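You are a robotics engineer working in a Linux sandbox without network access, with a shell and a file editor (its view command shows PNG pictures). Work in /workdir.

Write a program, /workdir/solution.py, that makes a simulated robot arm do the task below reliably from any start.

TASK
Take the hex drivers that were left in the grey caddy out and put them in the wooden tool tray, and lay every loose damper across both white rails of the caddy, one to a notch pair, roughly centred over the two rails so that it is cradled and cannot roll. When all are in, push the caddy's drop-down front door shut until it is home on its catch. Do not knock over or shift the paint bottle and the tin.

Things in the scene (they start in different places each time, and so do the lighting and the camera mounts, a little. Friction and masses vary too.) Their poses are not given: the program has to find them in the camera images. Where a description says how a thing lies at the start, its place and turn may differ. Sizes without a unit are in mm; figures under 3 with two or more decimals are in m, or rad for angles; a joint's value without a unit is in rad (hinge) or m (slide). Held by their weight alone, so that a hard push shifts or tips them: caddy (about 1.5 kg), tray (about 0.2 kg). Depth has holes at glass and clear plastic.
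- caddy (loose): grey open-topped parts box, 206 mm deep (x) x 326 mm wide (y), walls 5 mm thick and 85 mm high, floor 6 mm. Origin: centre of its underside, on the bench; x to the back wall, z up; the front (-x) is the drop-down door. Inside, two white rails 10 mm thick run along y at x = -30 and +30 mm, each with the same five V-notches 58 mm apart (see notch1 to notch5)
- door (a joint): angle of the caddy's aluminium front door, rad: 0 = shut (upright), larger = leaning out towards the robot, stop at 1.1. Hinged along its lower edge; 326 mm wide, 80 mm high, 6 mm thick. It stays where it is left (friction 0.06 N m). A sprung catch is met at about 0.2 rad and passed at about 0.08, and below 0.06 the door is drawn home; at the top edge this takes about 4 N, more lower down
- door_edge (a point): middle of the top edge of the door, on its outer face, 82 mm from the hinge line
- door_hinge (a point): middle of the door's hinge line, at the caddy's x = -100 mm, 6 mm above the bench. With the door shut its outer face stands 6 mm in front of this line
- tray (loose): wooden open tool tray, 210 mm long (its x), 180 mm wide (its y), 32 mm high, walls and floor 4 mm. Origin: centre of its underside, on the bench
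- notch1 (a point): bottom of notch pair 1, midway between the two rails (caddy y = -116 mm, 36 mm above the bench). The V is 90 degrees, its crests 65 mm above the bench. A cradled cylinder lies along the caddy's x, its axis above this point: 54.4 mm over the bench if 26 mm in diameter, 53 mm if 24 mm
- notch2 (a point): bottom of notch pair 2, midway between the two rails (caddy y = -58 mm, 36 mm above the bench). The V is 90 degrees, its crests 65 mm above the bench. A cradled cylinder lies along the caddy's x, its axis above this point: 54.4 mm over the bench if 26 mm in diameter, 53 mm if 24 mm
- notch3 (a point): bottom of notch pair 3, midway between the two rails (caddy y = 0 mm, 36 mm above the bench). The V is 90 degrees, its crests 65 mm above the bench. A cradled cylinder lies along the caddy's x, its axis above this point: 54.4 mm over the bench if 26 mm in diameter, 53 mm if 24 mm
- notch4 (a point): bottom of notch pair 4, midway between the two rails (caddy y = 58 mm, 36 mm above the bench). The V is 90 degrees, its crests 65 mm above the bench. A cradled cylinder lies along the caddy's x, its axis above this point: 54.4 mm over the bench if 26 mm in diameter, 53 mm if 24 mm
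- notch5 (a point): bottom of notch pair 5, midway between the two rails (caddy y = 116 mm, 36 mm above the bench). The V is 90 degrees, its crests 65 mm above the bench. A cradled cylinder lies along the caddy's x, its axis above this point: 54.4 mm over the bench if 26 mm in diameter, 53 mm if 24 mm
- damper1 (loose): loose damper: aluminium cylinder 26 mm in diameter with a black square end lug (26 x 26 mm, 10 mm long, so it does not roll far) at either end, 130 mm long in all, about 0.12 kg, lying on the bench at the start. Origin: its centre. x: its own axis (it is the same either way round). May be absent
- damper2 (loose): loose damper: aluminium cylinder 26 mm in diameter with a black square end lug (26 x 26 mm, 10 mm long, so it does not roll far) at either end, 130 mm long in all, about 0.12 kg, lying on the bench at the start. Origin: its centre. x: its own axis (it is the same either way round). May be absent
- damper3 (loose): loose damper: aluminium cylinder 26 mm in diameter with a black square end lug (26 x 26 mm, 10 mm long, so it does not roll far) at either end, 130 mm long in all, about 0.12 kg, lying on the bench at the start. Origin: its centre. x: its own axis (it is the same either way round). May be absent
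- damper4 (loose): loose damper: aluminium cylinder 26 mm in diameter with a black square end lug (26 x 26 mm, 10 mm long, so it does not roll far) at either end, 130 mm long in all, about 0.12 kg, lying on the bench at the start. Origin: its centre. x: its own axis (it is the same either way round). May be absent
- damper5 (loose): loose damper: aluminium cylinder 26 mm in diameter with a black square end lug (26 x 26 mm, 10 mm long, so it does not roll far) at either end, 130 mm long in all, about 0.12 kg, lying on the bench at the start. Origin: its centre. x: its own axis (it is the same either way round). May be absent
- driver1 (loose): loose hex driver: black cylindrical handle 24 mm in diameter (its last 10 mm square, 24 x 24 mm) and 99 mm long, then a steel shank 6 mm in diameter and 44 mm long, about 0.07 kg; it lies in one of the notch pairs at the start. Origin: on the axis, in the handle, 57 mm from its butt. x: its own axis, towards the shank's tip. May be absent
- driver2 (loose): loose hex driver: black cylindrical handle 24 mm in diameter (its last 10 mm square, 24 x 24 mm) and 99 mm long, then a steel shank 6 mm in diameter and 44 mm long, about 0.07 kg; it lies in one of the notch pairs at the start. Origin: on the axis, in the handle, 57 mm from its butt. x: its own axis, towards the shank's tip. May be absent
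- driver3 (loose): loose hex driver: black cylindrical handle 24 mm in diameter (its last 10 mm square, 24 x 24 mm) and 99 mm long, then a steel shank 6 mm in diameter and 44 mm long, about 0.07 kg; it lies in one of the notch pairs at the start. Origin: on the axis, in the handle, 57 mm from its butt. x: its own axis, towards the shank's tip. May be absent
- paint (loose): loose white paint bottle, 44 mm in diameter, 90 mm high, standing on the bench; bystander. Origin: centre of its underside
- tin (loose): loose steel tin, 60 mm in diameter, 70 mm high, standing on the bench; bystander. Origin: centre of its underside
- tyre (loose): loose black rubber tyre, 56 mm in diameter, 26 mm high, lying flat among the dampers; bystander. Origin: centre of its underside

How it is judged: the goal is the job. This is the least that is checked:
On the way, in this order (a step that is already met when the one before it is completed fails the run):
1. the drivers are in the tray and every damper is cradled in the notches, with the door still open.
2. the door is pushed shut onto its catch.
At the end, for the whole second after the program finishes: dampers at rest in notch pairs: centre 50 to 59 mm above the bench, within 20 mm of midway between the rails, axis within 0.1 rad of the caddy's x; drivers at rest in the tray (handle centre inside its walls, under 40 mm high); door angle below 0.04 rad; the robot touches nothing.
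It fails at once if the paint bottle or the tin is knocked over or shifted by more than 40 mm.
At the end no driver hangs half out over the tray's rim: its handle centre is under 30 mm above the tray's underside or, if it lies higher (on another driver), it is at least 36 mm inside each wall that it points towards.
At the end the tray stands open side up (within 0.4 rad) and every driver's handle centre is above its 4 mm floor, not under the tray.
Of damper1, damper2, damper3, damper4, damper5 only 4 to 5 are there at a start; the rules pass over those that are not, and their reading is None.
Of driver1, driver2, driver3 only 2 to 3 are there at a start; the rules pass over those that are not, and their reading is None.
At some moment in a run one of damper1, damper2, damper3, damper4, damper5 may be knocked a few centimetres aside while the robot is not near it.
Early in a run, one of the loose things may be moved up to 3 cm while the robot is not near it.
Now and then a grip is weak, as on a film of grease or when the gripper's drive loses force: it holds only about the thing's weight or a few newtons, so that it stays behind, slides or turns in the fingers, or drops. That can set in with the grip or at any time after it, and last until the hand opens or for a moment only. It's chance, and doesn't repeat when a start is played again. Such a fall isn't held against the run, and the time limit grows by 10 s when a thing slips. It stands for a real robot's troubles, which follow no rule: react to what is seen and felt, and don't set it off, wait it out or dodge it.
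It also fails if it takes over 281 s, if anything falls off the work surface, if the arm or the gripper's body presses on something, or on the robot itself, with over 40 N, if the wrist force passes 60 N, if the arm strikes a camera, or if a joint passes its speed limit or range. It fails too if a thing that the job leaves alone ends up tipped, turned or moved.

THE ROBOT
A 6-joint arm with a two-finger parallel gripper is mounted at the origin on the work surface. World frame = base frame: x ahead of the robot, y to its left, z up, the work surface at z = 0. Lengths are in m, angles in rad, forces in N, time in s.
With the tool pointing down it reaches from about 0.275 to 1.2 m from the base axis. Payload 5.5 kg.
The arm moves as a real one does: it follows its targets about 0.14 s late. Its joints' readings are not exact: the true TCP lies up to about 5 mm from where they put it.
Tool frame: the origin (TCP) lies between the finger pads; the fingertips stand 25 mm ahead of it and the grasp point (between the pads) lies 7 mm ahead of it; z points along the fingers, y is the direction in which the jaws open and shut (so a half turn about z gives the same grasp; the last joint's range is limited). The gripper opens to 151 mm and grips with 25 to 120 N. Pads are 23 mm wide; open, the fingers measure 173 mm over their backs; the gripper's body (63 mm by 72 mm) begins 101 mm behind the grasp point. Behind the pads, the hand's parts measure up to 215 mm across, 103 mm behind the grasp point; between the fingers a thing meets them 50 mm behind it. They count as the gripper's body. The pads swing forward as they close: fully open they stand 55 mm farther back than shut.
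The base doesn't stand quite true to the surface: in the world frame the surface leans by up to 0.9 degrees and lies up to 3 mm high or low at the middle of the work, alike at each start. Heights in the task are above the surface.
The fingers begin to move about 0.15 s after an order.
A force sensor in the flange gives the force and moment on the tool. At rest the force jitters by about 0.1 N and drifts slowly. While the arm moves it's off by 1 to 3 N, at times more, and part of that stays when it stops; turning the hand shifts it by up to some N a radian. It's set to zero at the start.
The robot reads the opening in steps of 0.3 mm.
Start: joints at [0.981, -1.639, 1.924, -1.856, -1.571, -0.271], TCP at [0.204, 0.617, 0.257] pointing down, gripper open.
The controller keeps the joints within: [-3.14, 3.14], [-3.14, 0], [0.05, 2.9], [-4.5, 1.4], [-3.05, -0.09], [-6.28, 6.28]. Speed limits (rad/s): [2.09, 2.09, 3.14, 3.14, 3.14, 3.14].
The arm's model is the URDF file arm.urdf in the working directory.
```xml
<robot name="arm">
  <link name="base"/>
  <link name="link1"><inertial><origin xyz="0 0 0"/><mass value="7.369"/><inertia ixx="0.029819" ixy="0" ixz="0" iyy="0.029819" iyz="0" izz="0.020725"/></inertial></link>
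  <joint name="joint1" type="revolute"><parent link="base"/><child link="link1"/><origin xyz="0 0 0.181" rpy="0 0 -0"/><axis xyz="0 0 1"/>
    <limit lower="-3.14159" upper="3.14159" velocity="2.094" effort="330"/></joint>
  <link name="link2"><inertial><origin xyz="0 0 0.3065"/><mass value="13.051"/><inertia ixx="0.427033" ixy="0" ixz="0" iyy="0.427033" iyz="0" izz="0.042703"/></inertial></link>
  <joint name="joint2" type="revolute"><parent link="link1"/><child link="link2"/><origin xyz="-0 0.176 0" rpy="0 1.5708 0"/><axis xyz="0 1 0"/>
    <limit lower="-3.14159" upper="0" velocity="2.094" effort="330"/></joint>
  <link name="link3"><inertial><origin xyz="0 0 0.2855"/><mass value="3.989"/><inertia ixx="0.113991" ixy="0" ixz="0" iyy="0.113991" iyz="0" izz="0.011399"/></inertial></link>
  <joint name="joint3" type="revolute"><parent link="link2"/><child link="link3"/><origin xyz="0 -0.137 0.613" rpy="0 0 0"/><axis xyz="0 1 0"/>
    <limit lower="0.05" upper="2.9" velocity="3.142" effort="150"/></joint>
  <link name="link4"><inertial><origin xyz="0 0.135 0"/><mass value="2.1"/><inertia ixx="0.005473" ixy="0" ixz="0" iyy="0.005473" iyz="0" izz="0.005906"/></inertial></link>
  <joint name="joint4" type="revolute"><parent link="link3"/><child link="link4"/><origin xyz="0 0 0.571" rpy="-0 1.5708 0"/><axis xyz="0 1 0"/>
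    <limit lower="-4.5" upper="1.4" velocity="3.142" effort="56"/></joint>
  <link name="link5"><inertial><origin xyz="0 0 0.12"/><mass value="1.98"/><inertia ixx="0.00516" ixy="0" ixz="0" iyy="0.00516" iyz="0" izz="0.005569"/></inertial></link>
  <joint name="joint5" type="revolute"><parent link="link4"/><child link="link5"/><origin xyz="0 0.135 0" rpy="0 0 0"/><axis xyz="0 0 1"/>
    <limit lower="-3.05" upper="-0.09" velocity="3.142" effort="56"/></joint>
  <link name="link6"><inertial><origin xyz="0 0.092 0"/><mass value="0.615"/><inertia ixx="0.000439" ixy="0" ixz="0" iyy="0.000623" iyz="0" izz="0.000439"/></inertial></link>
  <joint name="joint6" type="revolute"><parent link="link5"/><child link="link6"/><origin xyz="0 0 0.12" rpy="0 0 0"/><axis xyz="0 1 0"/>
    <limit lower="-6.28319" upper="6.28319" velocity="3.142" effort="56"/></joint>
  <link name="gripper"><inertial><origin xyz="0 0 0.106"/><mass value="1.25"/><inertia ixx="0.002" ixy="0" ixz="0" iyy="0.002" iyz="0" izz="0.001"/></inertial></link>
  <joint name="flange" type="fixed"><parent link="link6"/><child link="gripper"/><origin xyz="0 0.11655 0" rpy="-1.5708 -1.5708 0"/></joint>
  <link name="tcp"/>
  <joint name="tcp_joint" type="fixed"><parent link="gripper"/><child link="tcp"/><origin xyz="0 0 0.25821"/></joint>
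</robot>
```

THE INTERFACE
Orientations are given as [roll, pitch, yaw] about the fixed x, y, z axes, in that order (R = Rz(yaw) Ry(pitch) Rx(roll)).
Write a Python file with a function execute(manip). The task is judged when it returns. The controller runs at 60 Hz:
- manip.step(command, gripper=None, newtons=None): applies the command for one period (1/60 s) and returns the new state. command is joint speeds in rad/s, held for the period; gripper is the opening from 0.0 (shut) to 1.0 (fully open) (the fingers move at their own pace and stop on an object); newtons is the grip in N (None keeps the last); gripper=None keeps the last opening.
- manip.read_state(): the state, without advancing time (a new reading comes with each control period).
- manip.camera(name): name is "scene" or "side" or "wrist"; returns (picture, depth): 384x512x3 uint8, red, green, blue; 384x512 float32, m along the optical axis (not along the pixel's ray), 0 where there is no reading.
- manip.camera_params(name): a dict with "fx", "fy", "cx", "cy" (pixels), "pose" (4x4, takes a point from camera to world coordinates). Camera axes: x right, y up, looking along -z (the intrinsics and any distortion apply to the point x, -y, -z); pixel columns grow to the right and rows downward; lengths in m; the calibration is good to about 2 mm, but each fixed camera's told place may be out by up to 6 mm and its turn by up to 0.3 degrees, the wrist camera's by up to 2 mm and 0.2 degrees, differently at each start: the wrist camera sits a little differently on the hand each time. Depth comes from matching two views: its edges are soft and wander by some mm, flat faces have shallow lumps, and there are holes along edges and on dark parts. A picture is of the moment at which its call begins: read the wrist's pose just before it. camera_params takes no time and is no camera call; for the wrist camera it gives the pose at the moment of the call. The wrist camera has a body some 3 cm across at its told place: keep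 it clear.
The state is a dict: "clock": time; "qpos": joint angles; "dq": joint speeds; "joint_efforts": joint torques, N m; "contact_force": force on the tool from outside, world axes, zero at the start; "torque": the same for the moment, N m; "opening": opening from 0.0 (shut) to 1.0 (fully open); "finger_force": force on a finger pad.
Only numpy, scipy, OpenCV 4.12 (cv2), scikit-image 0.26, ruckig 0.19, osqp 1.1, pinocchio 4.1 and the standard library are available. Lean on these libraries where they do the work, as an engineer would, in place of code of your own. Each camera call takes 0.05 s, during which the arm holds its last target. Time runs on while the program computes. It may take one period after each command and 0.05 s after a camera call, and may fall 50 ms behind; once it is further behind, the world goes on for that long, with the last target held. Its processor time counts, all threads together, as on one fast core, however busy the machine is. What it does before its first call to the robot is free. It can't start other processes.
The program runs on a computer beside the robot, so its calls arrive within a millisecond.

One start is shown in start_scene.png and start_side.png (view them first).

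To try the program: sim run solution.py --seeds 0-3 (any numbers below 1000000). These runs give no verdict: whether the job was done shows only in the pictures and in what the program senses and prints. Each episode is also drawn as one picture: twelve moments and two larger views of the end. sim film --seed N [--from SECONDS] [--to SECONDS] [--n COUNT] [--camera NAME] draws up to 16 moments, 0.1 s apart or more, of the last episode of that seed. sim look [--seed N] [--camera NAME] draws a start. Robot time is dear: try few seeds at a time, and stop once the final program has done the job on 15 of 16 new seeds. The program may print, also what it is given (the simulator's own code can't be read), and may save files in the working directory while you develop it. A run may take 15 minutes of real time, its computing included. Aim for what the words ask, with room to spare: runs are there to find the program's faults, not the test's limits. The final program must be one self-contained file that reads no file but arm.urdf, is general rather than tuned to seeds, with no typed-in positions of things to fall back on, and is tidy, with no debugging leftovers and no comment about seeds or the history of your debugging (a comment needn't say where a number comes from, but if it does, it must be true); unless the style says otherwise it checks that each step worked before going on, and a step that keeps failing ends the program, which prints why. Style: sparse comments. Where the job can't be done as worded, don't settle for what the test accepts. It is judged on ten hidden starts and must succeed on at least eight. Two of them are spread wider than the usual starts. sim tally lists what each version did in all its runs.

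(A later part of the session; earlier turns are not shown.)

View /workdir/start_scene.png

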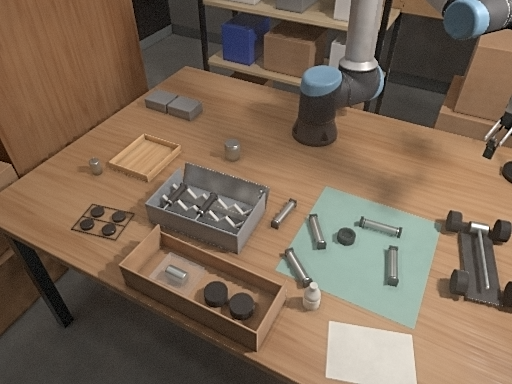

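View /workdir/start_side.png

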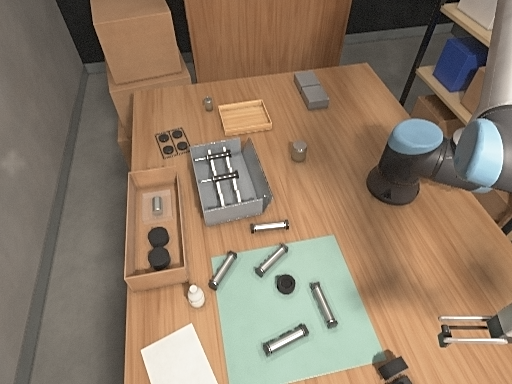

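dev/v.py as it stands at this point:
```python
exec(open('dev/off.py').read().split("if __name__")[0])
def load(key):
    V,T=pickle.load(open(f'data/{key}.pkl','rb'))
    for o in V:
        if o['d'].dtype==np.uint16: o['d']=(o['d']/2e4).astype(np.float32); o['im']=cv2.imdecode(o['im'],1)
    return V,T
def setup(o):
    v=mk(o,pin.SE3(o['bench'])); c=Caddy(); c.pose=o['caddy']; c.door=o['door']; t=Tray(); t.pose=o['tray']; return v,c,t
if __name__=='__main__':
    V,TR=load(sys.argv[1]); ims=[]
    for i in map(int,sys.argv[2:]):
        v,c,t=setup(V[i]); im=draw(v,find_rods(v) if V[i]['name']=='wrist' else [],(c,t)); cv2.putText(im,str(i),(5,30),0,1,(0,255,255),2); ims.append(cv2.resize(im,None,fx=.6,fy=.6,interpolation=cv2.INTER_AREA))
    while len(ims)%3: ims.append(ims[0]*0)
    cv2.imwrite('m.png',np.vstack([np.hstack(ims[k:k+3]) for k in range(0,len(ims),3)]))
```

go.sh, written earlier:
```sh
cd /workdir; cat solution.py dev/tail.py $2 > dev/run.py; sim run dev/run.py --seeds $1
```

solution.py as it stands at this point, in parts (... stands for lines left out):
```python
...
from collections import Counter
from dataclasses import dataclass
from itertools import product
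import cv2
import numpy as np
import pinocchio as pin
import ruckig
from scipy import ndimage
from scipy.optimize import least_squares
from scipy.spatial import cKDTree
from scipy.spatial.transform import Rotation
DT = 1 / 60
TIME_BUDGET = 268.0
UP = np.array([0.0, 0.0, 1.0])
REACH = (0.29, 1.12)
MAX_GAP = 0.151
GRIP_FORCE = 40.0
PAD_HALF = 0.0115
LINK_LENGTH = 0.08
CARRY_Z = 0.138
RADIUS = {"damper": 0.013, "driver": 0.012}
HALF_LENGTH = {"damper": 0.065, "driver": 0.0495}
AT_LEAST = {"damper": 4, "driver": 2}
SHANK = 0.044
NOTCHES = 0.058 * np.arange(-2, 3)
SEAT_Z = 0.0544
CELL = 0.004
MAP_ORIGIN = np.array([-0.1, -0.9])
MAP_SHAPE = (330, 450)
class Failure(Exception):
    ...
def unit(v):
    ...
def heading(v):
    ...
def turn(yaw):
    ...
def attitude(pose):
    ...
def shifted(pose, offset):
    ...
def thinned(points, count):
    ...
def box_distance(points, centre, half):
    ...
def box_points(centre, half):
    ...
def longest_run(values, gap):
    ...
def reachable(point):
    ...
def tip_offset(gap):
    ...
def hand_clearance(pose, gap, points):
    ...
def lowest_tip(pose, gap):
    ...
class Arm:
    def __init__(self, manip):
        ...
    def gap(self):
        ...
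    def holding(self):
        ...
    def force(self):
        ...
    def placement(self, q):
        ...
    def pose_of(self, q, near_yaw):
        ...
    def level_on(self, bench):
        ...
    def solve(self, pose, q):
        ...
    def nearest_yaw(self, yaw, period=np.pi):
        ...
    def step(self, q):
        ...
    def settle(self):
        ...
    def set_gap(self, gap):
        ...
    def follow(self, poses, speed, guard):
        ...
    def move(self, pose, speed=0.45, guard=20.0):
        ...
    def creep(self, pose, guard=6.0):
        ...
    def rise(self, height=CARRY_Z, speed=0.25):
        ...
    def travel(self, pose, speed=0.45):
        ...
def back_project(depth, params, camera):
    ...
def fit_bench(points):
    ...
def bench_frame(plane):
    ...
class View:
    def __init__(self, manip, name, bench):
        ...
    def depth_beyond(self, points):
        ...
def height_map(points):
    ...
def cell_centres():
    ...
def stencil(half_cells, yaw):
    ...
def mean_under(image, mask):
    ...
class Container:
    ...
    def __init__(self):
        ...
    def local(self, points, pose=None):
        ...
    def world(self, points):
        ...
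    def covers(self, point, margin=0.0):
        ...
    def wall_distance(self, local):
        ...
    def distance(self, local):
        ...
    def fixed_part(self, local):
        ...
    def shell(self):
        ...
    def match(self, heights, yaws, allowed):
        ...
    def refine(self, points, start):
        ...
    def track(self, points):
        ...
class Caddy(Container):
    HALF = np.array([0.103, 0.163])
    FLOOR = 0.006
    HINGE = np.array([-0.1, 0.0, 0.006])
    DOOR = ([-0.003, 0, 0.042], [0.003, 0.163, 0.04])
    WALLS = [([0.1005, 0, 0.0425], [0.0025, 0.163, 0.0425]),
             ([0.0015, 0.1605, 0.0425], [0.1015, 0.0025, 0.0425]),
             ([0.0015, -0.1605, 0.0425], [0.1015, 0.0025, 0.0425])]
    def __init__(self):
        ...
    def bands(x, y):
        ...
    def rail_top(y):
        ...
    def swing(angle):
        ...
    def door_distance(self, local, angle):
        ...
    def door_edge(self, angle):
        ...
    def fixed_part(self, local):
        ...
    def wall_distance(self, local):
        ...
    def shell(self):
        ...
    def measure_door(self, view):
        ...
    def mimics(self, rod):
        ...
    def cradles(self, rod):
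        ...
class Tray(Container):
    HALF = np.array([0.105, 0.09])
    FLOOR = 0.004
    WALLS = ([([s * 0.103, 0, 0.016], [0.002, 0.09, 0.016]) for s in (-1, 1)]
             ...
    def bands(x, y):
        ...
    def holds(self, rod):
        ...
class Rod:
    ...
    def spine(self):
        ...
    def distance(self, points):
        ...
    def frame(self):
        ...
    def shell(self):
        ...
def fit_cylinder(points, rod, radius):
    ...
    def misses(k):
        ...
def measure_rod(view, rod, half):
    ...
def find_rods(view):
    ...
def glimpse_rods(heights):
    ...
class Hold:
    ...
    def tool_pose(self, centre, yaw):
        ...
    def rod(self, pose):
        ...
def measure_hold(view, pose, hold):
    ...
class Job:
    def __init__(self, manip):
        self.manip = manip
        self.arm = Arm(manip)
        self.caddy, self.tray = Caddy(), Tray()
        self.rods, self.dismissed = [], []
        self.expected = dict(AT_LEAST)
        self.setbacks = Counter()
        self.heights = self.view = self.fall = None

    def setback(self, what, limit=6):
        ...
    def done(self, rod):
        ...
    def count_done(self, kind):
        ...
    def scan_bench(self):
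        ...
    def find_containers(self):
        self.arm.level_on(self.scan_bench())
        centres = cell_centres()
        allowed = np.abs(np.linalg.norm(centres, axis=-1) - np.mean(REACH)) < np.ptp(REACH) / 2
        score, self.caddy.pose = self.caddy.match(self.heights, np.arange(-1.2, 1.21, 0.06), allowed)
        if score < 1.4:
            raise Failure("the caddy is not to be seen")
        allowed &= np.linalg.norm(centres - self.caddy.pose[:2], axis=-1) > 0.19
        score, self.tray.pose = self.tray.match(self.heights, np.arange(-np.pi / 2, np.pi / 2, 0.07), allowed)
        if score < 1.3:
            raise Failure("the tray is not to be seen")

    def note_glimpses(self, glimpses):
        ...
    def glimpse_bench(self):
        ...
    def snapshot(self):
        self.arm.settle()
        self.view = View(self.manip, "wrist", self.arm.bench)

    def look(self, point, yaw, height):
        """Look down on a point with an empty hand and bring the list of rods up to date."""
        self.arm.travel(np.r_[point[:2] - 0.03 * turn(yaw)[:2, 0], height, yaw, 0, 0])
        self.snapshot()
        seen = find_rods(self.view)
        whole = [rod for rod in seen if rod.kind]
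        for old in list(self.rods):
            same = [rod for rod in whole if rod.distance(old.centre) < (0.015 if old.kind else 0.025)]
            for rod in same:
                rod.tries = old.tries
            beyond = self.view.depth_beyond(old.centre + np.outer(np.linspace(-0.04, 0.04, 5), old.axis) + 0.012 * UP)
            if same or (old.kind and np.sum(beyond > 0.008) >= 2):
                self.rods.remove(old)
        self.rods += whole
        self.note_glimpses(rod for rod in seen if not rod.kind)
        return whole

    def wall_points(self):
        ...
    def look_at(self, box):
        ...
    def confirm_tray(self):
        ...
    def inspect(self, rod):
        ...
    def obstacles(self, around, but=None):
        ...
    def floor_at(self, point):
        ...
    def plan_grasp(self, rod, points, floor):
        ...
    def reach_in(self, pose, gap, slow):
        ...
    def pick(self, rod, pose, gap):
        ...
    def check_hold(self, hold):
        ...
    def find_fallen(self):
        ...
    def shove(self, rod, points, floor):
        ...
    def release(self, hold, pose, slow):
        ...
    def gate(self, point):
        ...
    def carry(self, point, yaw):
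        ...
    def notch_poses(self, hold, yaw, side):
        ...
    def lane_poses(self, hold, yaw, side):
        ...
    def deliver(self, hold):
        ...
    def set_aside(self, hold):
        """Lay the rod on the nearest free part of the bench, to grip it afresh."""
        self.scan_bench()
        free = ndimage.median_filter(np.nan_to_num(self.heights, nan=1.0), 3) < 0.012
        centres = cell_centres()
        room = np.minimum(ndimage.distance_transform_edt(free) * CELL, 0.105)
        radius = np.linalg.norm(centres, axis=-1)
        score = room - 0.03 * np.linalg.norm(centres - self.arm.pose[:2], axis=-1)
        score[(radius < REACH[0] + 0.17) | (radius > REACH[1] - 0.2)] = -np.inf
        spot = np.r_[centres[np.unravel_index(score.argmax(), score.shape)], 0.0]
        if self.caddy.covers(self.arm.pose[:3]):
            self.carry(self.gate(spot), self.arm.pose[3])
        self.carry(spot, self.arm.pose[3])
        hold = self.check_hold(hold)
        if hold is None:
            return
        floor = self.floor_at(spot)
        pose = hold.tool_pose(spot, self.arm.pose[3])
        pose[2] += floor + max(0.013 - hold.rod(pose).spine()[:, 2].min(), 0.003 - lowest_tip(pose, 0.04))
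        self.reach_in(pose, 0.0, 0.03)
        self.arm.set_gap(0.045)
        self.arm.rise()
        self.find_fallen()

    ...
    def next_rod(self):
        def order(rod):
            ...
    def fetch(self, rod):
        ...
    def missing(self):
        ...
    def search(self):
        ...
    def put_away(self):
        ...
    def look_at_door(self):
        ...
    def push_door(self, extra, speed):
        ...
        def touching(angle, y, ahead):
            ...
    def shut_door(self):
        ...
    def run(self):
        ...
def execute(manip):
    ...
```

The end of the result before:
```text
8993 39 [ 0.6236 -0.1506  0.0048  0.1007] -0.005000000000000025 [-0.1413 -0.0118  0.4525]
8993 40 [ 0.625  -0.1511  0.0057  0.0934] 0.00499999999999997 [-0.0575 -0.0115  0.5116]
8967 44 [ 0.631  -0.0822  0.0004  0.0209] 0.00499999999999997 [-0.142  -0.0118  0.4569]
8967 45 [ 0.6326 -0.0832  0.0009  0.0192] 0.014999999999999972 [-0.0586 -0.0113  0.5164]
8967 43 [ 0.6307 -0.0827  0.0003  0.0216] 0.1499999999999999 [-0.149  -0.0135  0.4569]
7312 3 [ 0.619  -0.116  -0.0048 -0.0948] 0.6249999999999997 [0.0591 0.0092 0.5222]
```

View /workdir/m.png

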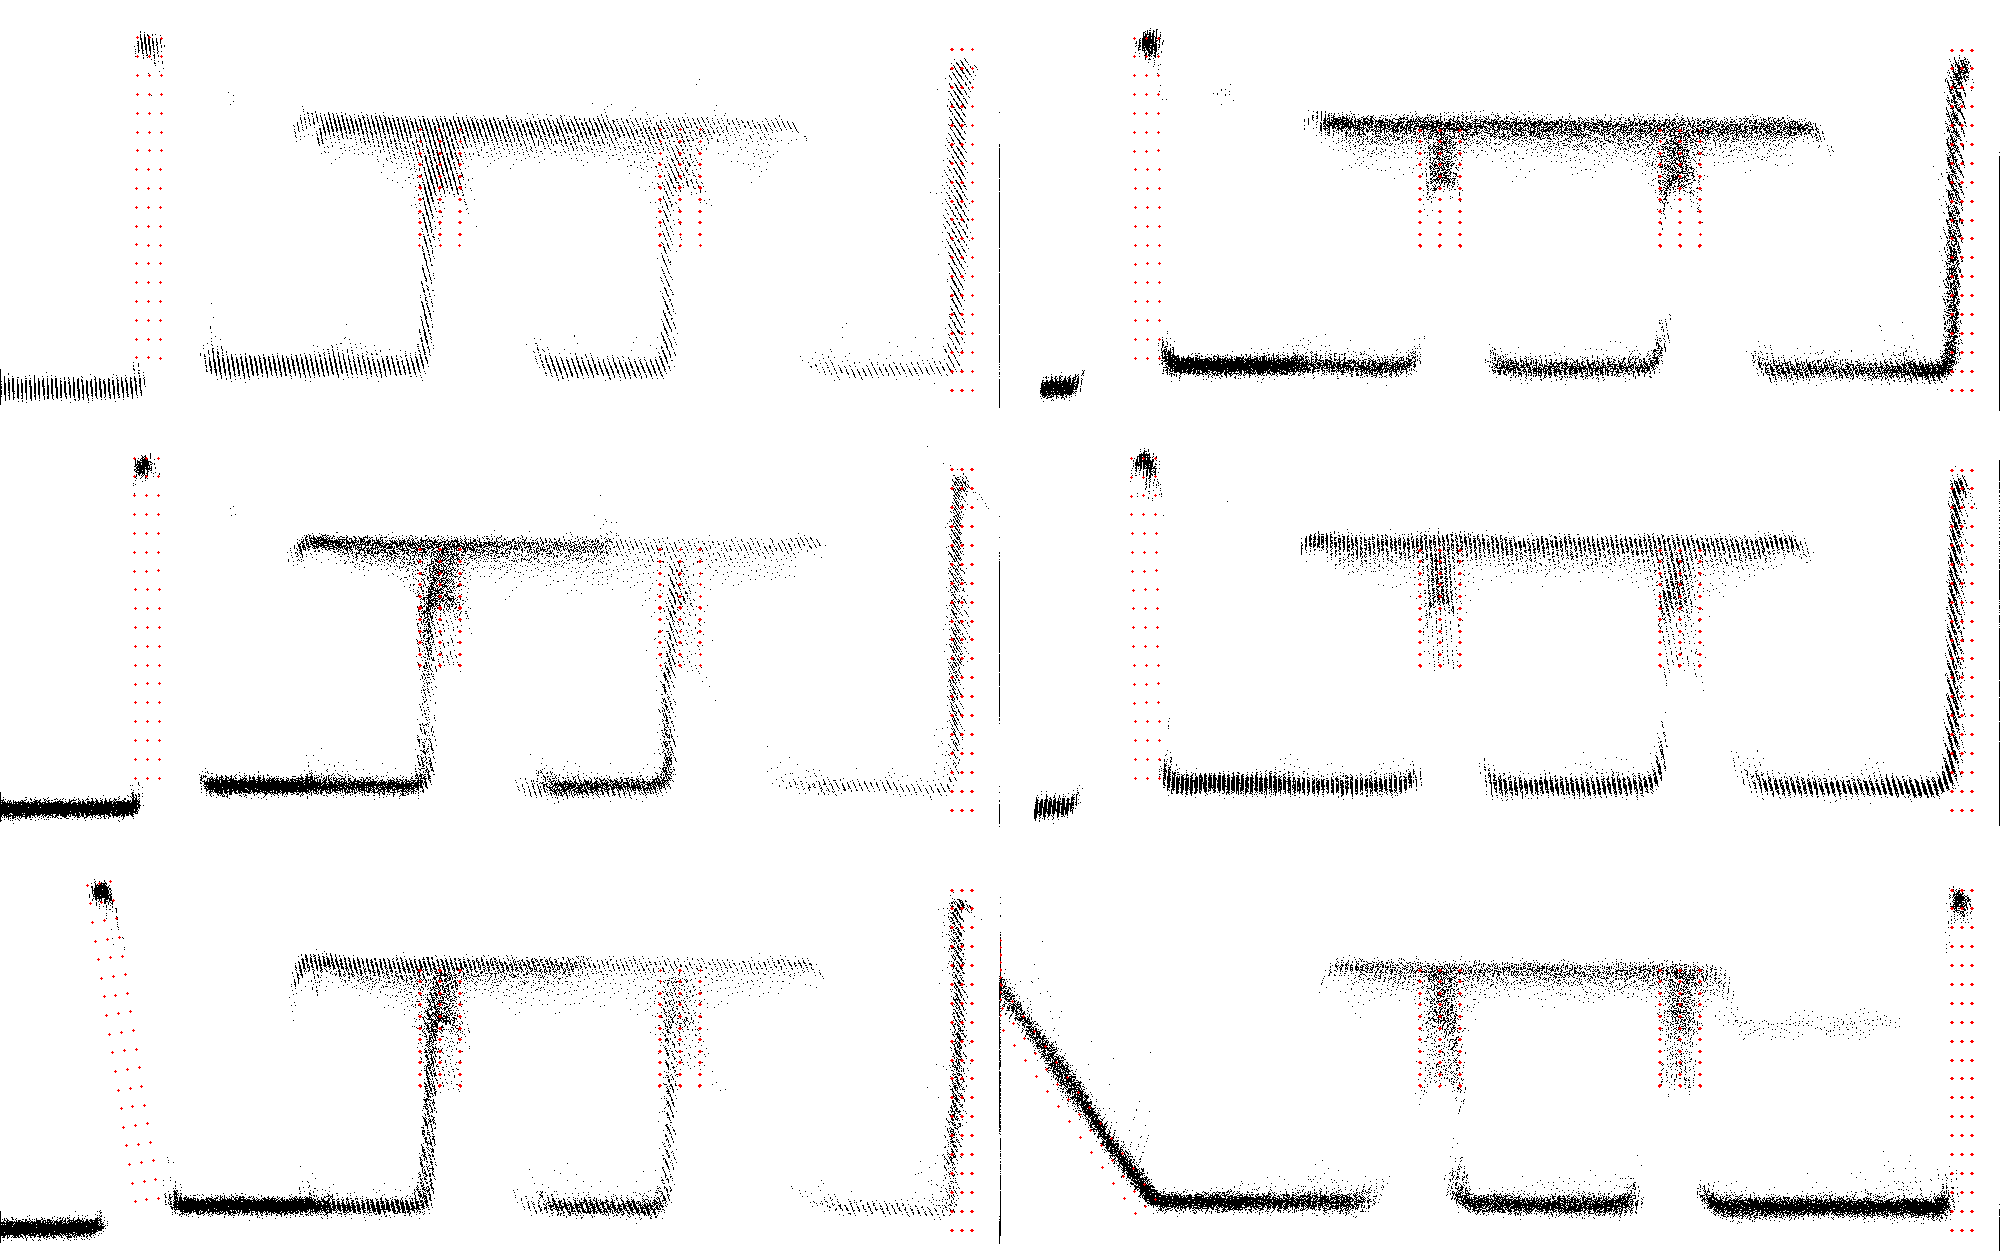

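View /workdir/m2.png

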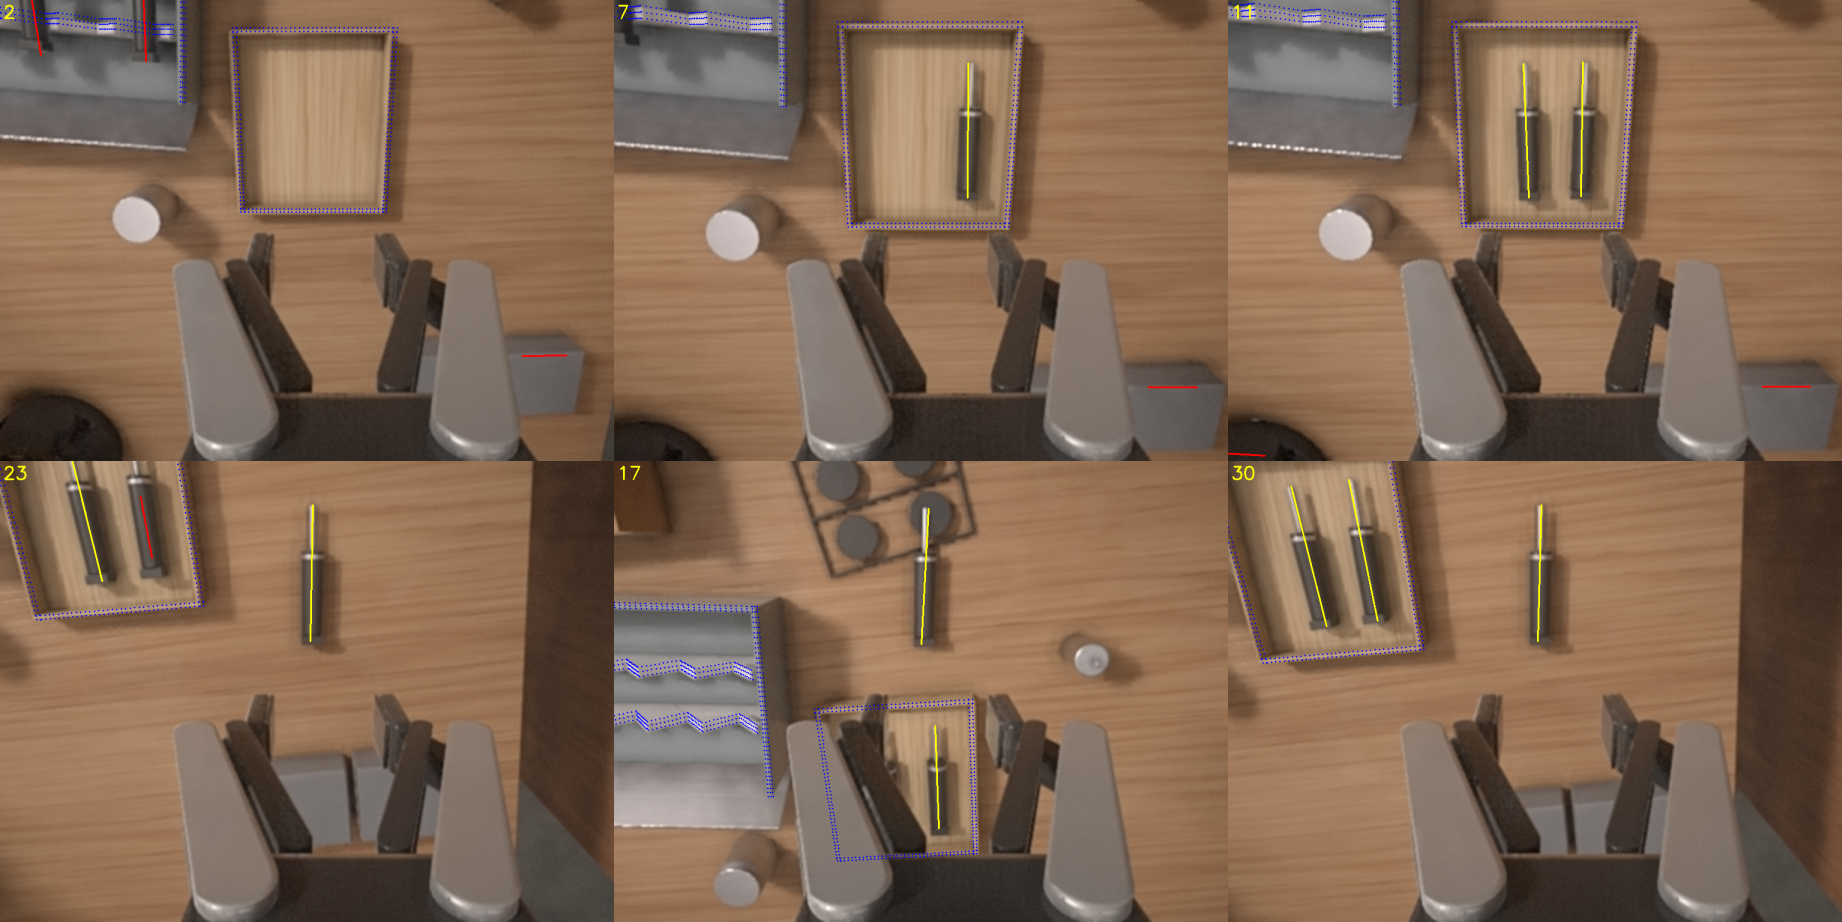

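```bash
cd /workdir; python - <<'E'
exec(open('dev/ed.py').read())
rep('''        self.view = View(self.manip, "wrist", self.arm.bench)
''','''        self.view = View(self.manip, "wrist", self.arm.bench)
        heights = height_map(self.view.solid)
        seen = ~np.isnan(heights)
        self.bare_bench[seen] = heights[seen] < np.percentile(heights[seen], 20) + 0.006
''')
rep('''        self.heights = self.view = self.fall = None
''','''        self.bare_bench = np.zeros(MAP_SHAPE, bool)
        self.heights = self.view = self.fall = None
''')
rep('''        self.scan_bench()
        free = ndimage.median_filter(np.nan_to_num(self.heights, nan=1.0), 3) < 0.012
''','''        free = ndimage.median_filter(self.bare_bench, 3)
''')
rep("self.note_glimpses(rod for rod in seen if not rod.kind)","""self.note_glimpses(rod for rod in seen if not rod.kind
                           and (rod.centre[2] < 0.03 or self.caddy.covers(rod.centre, 0.09)))""")
E
cat > dev/inj.py <<'E'
def inject(j,spy):
    rng=np.random.default_rng(); S=dict(plan=None,n=0,was=False,count=0,prev=None)
    orig=j.pick
    def pick(rod,*a):
        S['plan']=None
        if rng.random()<0.6 and S['count']<5:
            S['plan']=rng.choice(['wall','wall','time']); S['y']=rng.uniform(0.13,0.215); S['t']=j.arm.state['clock']+rng.uniform(4.0,8.5); S['kind']=rod.kind
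        return orig(rod,*a)
    j.pick=pick
    def hook(g):
        a=j.arm
        if S['plan'] and a.holding and a.state['finger_force']>10:
            p=j.caddy.local(a.bench.actInv(a.placement(a.target).translation))
            if (S['plan']=='time' and a.state['clock']>S['t']) or (S['plan']=='wall' and abs(abs(p[1])-S['y'])<0.005 and p[2]>0.12):
                S['plan']=None; S['n']=16; S['count']+=1; L('INJECT',S['kind'],p); print('inject',round(a.state['clock'],1),S['kind'],p)
        if S['n']>0: S['n']-=1; return 0.03/MAX_GAP
        return g
    spy.hook=hook
E
cat > dev/lg.sh <<'E'
for k in "$@"; do echo == $k; grep -v "track \|reach_in short 0.0000\|measure_door\|match" /workdir/data/$k.log | sed 's/ | [a-z]*\* c[^]]*] a[^]]*]//g; s/ [a-z]*\* c[^]]*] a[^]]*]/ */; s/np.float64//; s/array//g; s/  */ /g' | cut -c1-200; done
E
time sh dev/go.sh 15-18 dev/inj.py
```

```text
seed 15: ran (150.51 s, 24.62 s of it while the program computed)
  peaks (forces smoothed over 0.04 s; joint_speed as a share of its limit): {'wrist_N': 23.36, 'joint_speed': 0.67}
  printed:
    inject 28.9 driver [-0.     -0.2067  0.1421]
    30 s: a driver slipped out of the fingers
    inject 73.6 damper [-0.0003  0.1837  0.1418]
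    75 s: a damper slipped out of the fingers
    inject 89.0 damper [0.     0.155  0.1426]
    90 s: a damper slipped out of the fingers
    99 s: a damper slipped out of the fingers
    inject 124.0 damper [0.     0.1918 0.1426]
    125 s: a damper slipped out of the fingers
    130 s: no room for the fingers round a damper
    133 s: no room for the fingers round a damper
    135 s: no room for the fingers round a damper
    138 s: no room for the fingers round a damper
    141 s: no room for the fingers round a damper
    143 s: no room for the fingers round a damper
    146 s: no room for the fingers round a damper
    148 s: no room for the fingers round a damper
    Stopped: no room for the fingers round a damper, 8 times
    key 7312 maxF 34.4
seed 16: ran (153.98 s, 9.95 s of it while the program computed)
  peaks (forces smoothed over 0.04 s; joint_speed as a share of its limit): {'wrist_N': 19.83, 'joint_speed': 0.63}
  printed:
    inject 14.2 driver [ 0.0025 -0.1818  0.1377]
    15 s: a driver slipped out of the fingers
    inject 53.9 driver [ 0.0014 -0.0167  0.1372]
    55 s: a driver slipped out of the fingers
    inject 79.3 damper [-0.0001  0.15    0.1378]
    80 s: a damper slipped out of the fingers
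    inject 91.3 damper [-0.0002  0.13    0.1378]
    92 s: a damper slipped out of the fingers
    inject 103.6 damper [-0.0003  0.145   0.1378]
    105 s: a damper slipped out of the fingers
    Done: 3 drivers in the tray, 4 dampers cradled, door at -0.01 rad.
    key 9547 maxF 37.1
seed 17: stopped at 18.37 s: the force at the wrist passed 60 N (18.37 s, 2.88 s of it while the program computed)
  peaks (forces smoothed over 0.04 s; joint_speed as a share of its limit): {'wrist_N': 60.64, 'joint_speed': 0.53}
  printed:
    inject 17.8 driver [-0.2201 -0.3678  0.1128]
seed 18: stopped at 87.21 s: the force at the wrist passed 60 N (87.21 s, 6.08 s of it while the program computed)
  peaks (forces smoothed over 0.04 s; joint_speed as a share of its limit): {'wrist_N': 64.91, 'joint_speed': 0.56}
  printed:
    inject 44.7 driver [ 0.0001 -0.2074  0.1357]
    46 s: a driver slipped out of the fingers
    inject 69.2 damper [-0.0023  0.2166  0.1357]
    71 s: a damper slipped out of the fingers
    inject 86.3 damper [-0.0015 -0.1181  0.1356]
seed 15 drawn, picture: /workdir/pics/film_9_15.png
seed 16 drawn, picture: /workdir/pics/film_9_16.png
seed 17 drawn, picture: /workdir/pics/film_9_17.png
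seed 18 drawn, picture: /workdir/pics/film_9_18.png
4 run

real	3m24.689s
user	0m0.030s
sys	0m0.008s
```

```bash
cd /workdir; sh dev/lg.sh 7312 9547 | grep -v "measure_hold"; python dev/v.py 7312 $(grep -A1 "slipped\|no room" data/7312.log | grep -o "look v[0-9]*" | cut -c7- | head -6)
```

View /workdir/m.png

```text
== 7312
[0.0] glimpse_bench [([0.654, 0.314]), ([0.546, 0.446]), ([0.378, 0.302]), ([0.45 , 0.214]), ([0.638, 0.166])]
[5.2] look v2 known 8
[7.4] look v3 damper c[-30 286 7] a[ 1. 0. -0.01] | damper c[-288 383 9] a[ 0.98 -0.2 0. ] | damper c[-234 305 8] a[ 0.99 0.15 -0. ] | driver c[ -12 -115 48] a[ 1. 0.04 -0.01] | driver c[-12 2 48] a[ 
[8.8] look v4 driver c[-7 3 53] a[ 1. -0.01 -0.01] | driver c[ -12 -114 54] a[ 1. -0.01 -0.01] | driver c[-5 61 53] a[ 1. 0.01 -0. ] known 8
[8.8] inspect driver c[ -11 -116 53] a[ 1. 0.02 -0.01] -> driver c[ -12 -114 54] a[ 1. -0.01 -0.01]
[8.8] plan_grasp [ 0.0071 -0.0007 0.011 -0.105 0.0114 0. ] gap 0.033 room 0.0065 floor 0.0018
[18.7] follow GUARD 6.0 at [ 0.454 -0.4493 0.0304 -0.0214 0.02 -0. ]
[18.7] reach_in short 0.0033 F [ 1.2028 -2.6778 -0.476 ]
[21.1] look v7 * known 8
[22.9] look v8 damper c[-23 282 12] a[ 1. 0.01 -0.01] | damper c[-226 305 13] a[ 0.99 0.14 -0. ] | driver c[-6 57 52] a[ 1. 0. -0.01] | driver c[-7 -1 53] a[ 1. 0.01 -0.01] known 8
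[22.9] inspect driver c[-7 0 53] a[ 1. 0.01 -0.01] -> driver c[-7 -1 53] a[ 1. 0.01 -0.01]
[22.9] plan_grasp [ 0.0071 -0.0008 0.011 -0.1068 0.0085 0. ] gap 0.046 room 0.0120 floor 0.0019
[28.9] INJECT driver [-0. -0.2067 0.1421]
[30.1] setback a driver slipped out of the fingers
[31.4] look v10 driver c[-7 62 52] a[1. 0.03 0. ] | driver c[ 18 -225 31] a[ 0.94 0.04 -0.33] known 9
[32.7] look v11 * known 9
[34.2] look v12 driver c[ 19 -225 32] a[ 0.95 0.04 -0.32] known 8
[34.2] inspect driver c[ 18 -225 31] a[ 0.94 0.04 -0.33] -> driver c[ 19 -225 32] a[ 0.95 0.04 -0.32]
[34.2] plan_grasp [ 0.0102 -0.0006 0.0082 -0.0609 0.3303 0. ] gap 0.046 room 0.0056 floor -0.0029
[44.2] follow GUARD 6.0 at [ 0.4582 -0.3986 0.0297 -0.0248 -0.02 -0. ]
[44.2] reach_in short 0.0029 F [ 1.1911 -1.6974 -0.5064]
[46.6] look v15 * known 8
[48.5] look v16 damper c[-279 386 14] a[ 0.96 -0.27 -0.01] | driver c[-4 58 53] a[ 1. -0.02 -0.01] known 8
[48.5] inspect driver c[-7 62 52] a[1. 0.03 0. ] -> driver c[-4 58 53] a[ 1. -0.02 -0.01]
[48.5] plan_grasp [ 0.0071 -0.0008 0.011 -0.1148 0.0128 0. ] gap 0.046 room 0.0112 floor 0.0022
[59.0] follow GUARD 6.0 at [ 0.4584 -0.3473 0.0296 -0.0261 -0.02 -0. ]
[59.1] reach_in short 0.0029 F [ 1.6551 -2.5057 -0.4985]
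[61.4] look v19 * known 8
[63.9] look v20 damper c[-24 420 12] a[ 0.53 0.85 -0.01] | damper c[-127 553 11] a[ 0.98 0.2 -0. ] known 7
[65.1] look v21 damper c[-25 418 11] a[ 0.52 0.85 -0.01] | damper c[-128 552 10] a[0.98 0.22 0. ] known 7
[65.1] inspect damper c[-23 284 12] a[ 1. 0. -0.01] -> None
[66.7] look v22 damper c[-127 549 12] a[ 0.98 0.22 -0. ] | damper c[-26 414 13] a[ 0.52 0.85 -0.01] known 8
[66.7] inspect damper c[-25 418 11] a[ 0.52 0.85 -0.01] -> damper c[-26 414 13] a[ 0.52 0.85 -0.01]
[66.7] plan_grasp [0.0001 0.0001 0.0139 0.9202 0.0109 0. ] gap 0.048 room 0.0196 floor -0.0040
[73.6] INJECT damper [-0.0003 0.1837 0.1418]
[74.8] setback a damper slipped out of the fingers
[76.2] look v24 * | damper c[-283 386 12] a[ 0.98 -0.19 0. ] known 8
[77.2] look v25 * | damper c[-281 386 13] a[ 0.97 -0.23 -0. ] known 8
[78.7] look v26 * known 9
[79.9] look v27 * | damper c[-280 387 14] a[ 0.97 -0.26 -0. ] known 10
[79.9] inspect None c[ 99 147 78] a[1. 0.01 0.02] -> None
[82.0] look v28 damper c[-268 385 13] a[ 0.97 -0.25 -0. ] known 8
[82.0] inspect damper c[-280 387 14] a[ 0.97 -0.26 -0. ] -> damper c[-268 385 13] a[ 0.97 -0.25 -0. ]
[82.0] plan_grasp [ 0. -0. 0.0139 -0.3538 0.0032 0. ] gap 0.048 room 0.0792 floor -0.0045
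[89.0] INJECT damper [0. 0.155 0.1426]
[90.1] setback a damper slipped out of the fingers
[91.5] look v30 damper c[-2 97 74] a[ 1. 0. -0.] known 9
[92.4] look v31 damper c[-1 99 74] a[ 1. -0.01 -0.01] known 9
[93.8] look v32 damper c[ 0 97 75] a[ 1. 0. -0.] known 8
[93.8] inspect damper c[-1 99 74] a[ 1. -0.01 -0.01] -> damper c[ 0 97 75] a[ 1. 0. -0.]
[93.8] plan_grasp [-0.0002 -0.0024 0.0188 -0.0986 0.0016 0.13 ] gap 0.048 room 0.0055 floor 0.0024
[98.8] setback a damper slipped out of the fingers
[100.0] look v33 damper c[-1 98 73] a[ 1. 0. -0.01] known 8
[101.2] look v34 damper c[ -2 100 73] a[ 1. -0. -0.01] known 8
[102.6] look v35 damper c[ 0 97 75] a[ 1. 0. -0.] known 8
[102.6] inspect damper c[-1 99 74] a[ 1. 0. -0.01] -> damper c[ 0 97 75] a[ 1. 0. -0.]
[102.6] plan_grasp [-0.0002 -0.0024 0.0188 -0.0997 0.0033 0.13 ] gap 0.048 room 0.0053 floor 0.0024
[114.6] look v38 * known 8
[117.0] look v39 damper c[-121 551 14] a[ 0.98 0.21 -0. ] known 8
[117.0] inspect damper c[-125 549 13] a[ 0.98 0.22 -0. ] -> damper c[-121 551 14] a[ 0.98 0.21 -0. ]
[117.0] plan_grasp [0. 0. 0.0139 0.1045 0.0027 0. ] gap 0.048 room 0.0993 floor -0.0041
[124.0] INJECT damper [0. 0.1918 0.1426]
[125.0] setback a damper slipped out of the fingers
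[126.4] look v41 * | damper c[ 6 134 74] a[ 1. 0.01 -0.01] known 8
[127.6] look v42 * | damper c[ 7 134 73] a[ 1. -0. -0.01] known 8
[129.0] look v43 damper c[ 7 135 74] a[ 1. -0. -0.] known 8
[129.0] inspect damper c[ 7 135 73] a[ 1. -0. -0.01] -> damper c[ 7 135 74] a[ 1. -0. -0.]
[130.2] look v44 damper c[ 6 136 73] a[ 1. -0. -0.] known 8
[130.2] inspect damper c[ 6 135 73] a[ 1. 0. -0.] -> damper c[ 6 136 73] a[ 1. -0. -0.]
[130.2] setback no room for the fingers round a damper
[130.2] shove done
[132.8] look v45 damper c[ 8 135 73] a[ 1. -0.01 -0. ] known 8
[132.8] inspect damper c[ 7 135 73] a[ 1. -0.01 -0. ] -> damper c[ 8 135 73] a[ 1. -0.01 -0. ]
[132.8] setback no room for the fingers round a damper
[132.8] shove done
[135.4] look v46 damper c[ 6 135 73] a[ 1. 0.01 -0. ] known 8
[135.4] inspect damper c[ 7 136 73] a[ 1. -0. -0.] -> damper c[ 6 135 73] a[ 1. 0.01 -0. ]
[135.4] setback no room for the fingers round a damper
[135.4] shove done
[138.2] look v47 damper c[ 7 135 73] a[ 1. 0. -0.] known 8
[138.2] inspect damper c[ 6 135 73] a[ 1. 0.01 -0. ] -> damper c[ 7 135 73] a[ 1. 0. -0.]
[138.2] setback no room for the fingers round a damper
[138.2] shove done
[140.8] look v48 damper c[ 7 135 73] a[ 1. 0. -0.01] known 8
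[140.8] inspect damper c[ 7 135 73] a[ 1. -0. -0.] -> damper c[ 7 135 73] a[ 1. 0. -0.01]
[140.8] setback no room for the fingers round a damper
[140.8] shove done
[143.3] look v49 damper c[ 7 135 73] a[ 1. 0.01 -0. ] known 8
[143.3] inspect damper c[ 7 135 73] a[ 1. 0.01 -0.01] -> damper c[ 7 135 73] a[ 1. 0.01 -0. ]
[143.3] setback no room for the fingers round a damper
[143.3] shove done
[145.6] look v50 damper c[ 8 135 73] a[ 1. 0.01 -0. ] known 8
[145.6] inspect damper c[ 7 135 73] a[ 1. 0.01 -0. ] -> damper c[ 8 135 73] a[ 1. 0.01 -0. ]
[145.6] setback no room for the fingers round a damper
[145.6] shove done
[147.9] look v51 damper c[ 6 136 73] a[ 1. -0.01 -0. ] known 8
[147.9] inspect damper c[ 8 135 73] a[ 1. 0.01 -0. ] -> damper c[ 6 136 73] a[ 1. -0.01 -0. ]
== 9547
[0.0] glimpse_bench [([0.622, 0.282]), ([0.542, 0.362]), ([0.45 , 0.118]), ([0.618, 0.162]), ([ 0.802, -0.114])]
[5.3] look v2 known 7
[7.4] look v3 damper c[ -2 283 12] a[ 1. -0.03 -0.01] | driver c[-11 69 53] a[ 1. 0.04 -0.02] | driver c[-14 10 53] a[ 1. 0.03 -0. ] | driver c[ -2 -106 53] a[ 1. 0.01 -0.01] known 8
[8.7] look v4 driver c[ -1 -115 53] a[ 1. 0.01 -0.02] | driver c[-9 2 53] a[ 1. 0. -0.01] | driver c[-5 59 52] a[ 1. -0.01 -0. ] known 8
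[8.7] inspect driver c[ 0 -117 53] a[ 1. -0.02 -0.01] -> driver c[ -1 -115 53] a[ 1. 0.01 -0.02]
[8.7] plan_grasp [ 0.0072 -0.0002 0.011 -0.025 0.0152 0. ] gap 0.033 room 0.0070 floor 0.0063
[14.2] INJECT driver [ 0.0025 -0.1818 0.1377]
[15.5] setback a driver slipped out of the fingers
[16.8] look v6 driver c[-6 59 52] a[ 1. 0.02 -0. ] | driver c[-10 0 52] a[ 1. 0.01 -0. ] | driver c[ -15 -269 25] a[0.98 0.06 0.17] known 8
[18.0] look v7 driver c[ -16 -269 24] a[0.98 0.08 0.18] known 8
[19.3] look v8 driver c[ -16 -269 25] a[0.98 0.06 0.17] known 8
[19.3] inspect driver c[ -16 -269 24] a[0.98 0.08 0.18] -> driver c[ -16 -269 25] a[0.98 0.06 0.17]
[19.3] plan_grasp [ 0.0051 0.0002 0.0121 0.0302 -0.1662 0. ] gap 0.046 room 0.0261 floor 0.0055
[31.7] look v11 * known 8
[33.4] look v12 damper c[ 12 271 12] a[ 1. -0.05 -0. ] | driver c[-10 -1 53] a[ 1. 0.01 -0.01] | driver c[-4 57 52] a[ 1. -0.01 -0.01] known 8
[33.4] inspect driver c[-10 0 52] a[ 1. 0.01 -0. ] -> driver c[-10 -1 53] a[ 1. 0.01 -0.01]
[33.4] plan_grasp [ 0.0072 -0.0002 0.011 -0.0256 0.0142 0. ] gap 0.046 room 0.0102 floor 0.0064
[46.4] look v15 * known 8
[48.3] look v16 damper c[ 13 273 12] a[ 1. -0.08 -0.01] | driver c[-5 58 53] a[ 1. -0.01 -0.02] known 8
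[48.3] inspect driver c[-4 58 52] a[ 1. -0.01 -0.01] -> driver c[-5 58 53] a[ 1. -0.01 -0.02]
[48.3] plan_grasp [ 0.0072 -0.0003 0.011 -0.0428 0.0154 0. ] gap 0.046 room 0.0123 floor 0.0068
[53.9] INJECT driver [ 0.0014 -0.0167 0.1372]
[54.8] setback a driver slipped out of the fingers
[56.1] look v18 * | driver c[ -4 -57 52] a[ 1. -0.01 -0.02] known 8
[57.4] look v19 damper c[ 11 273 11] a[ 1. -0.05 -0.01] | driver c[ -5 -58 53] a[1. 0. 0.] known 8
[58.6] look v20 * | driver c[ -3 -57 53] a[ 1. -0. -0.02] known 8
[58.6] inspect driver c[ -3 -58 53] a[1. 0. 0.] -> driver c[ -3 -57 53] a[ 1. -0. -0.02]
[58.6] plan_grasp [ 0.0072 -0.0002 0.011 -0.0338 0.0202 0. ] gap 0.046 room 0.0092 floor 0.0062
[70.6] look v23 * known 8
[73.0] look v24 damper c[ 14 269 14] a[ 1. -0.06 -0.01] | damper c[ 5 391 13] a[ 0.85 0.53 -0.01] | damper c[-77 494 12] a[ 0.34 0.94 -0.01] known 8
[73.0] inspect damper c[ 12 271 11] a[ 1. -0.05 -0.01] -> damper c[ 14 269 14] a[ 1. -0.06 -0.01]
[73.0] plan_grasp [ 0.0001 -0. 0.0139 -0.0891 0.0085 0. ] gap 0.048 room 0.0487 floor 0.0009
[79.3] INJECT damper [-0.0001 0.15 0.1378]
[80.4] setback a damper slipped out of the fingers
[81.7] look v26 * known 8
[82.6] look v27 * known 9
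[84.5] look v28 damper c[-77 494 13] a[ 0.34 0.94 -0.01] | damper c[ 6 389 14] a[ 0.85 0.52 -0.01] known 8
[84.5] inspect damper c[ 5 392 13] a[ 0.85 0.53 -0.01] -> damper c[ 6 389 14] a[ 0.85 0.52 -0.01]
[84.5] plan_grasp [0.0001 0.0001 0.0139 0.5236 0.0122 0. ] gap 0.048 room 0.0618 floor 0.0011
[91.3] INJECT damper [-0.0002 0.13 0.1378]
[92.3] setback a damper slipped out of the fingers
[93.7] look v30 * known 8
[94.4] look v31 * known 8
[96.5] look v32 damper c[-74 491 14] a[ 0.36 0.93 -0.01] known 8
[96.5] inspect damper c[-76 494 13] a[ 0.34 0.94 -0.01] -> damper c[-74 491 14] a[ 0.36 0.93 -0.01]
[96.5] plan_grasp [0.0001 0.0002 0.0139 1.1739 0.0129 0. ] gap 0.048 room 0.0658 floor 0.0012
[103.6] INJECT damper [-0.0003 0.145 0.1378]
[104.7] setback a damper slipped out of the fingers
[106.1] look v34 damper c[ 2 76 73] a[ 1. -0.01 -0.01] known 8
[107.0] look v35 * | damper c[ 1 76 73] a[ 1. -0.01 -0.02] known 8
[108.2] look v36 * | damper c[ 2 76 74] a[ 1. -0.01 -0.01] known 8
[108.2] inspect damper c[ 1 76 73] a[ 1. -0.01 -0.02] -> damper c[ 2 76 74] a[ 1. -0.01 -0.01]
[108.2] plan_grasp [ 0.0002 -0. 0.0189 -0.0348 0.0131 0. ] gap 0.048 room 0.0042 floor 0.0069
[119.3] look v39 * known 8
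[121.4] look v40 known 8
[122.6] look v41 * known 8
[122.6] inspect None c[212 4 13] a[-0.03 1. 0. ] -> None
[124.5] look v42 damper c[-158 211 14] a[ 0.05 1. -0.01] known 7
[124.5] inspect None c[-146 226 13] a[0.14 0.99 0. ] -> damper c[-158 211 14] a[ 0.05 1. -0.01]
[124.5] plan_grasp [ 0. 0.0001 0.0139 -1.6473 -0.0076 0. ] gap 0.048 room 0.0237 floor 0.0011
[137.7] look v45 * known 7
[139.5] look v46 * known 7
[139.5] glimpse_bench []
[142.1] look v49 * known 7
[143.4] look v50 * known 7
[149.9] push_door done
[151.0] look v51 * known 7
[152.4] look v52 * known 7
```

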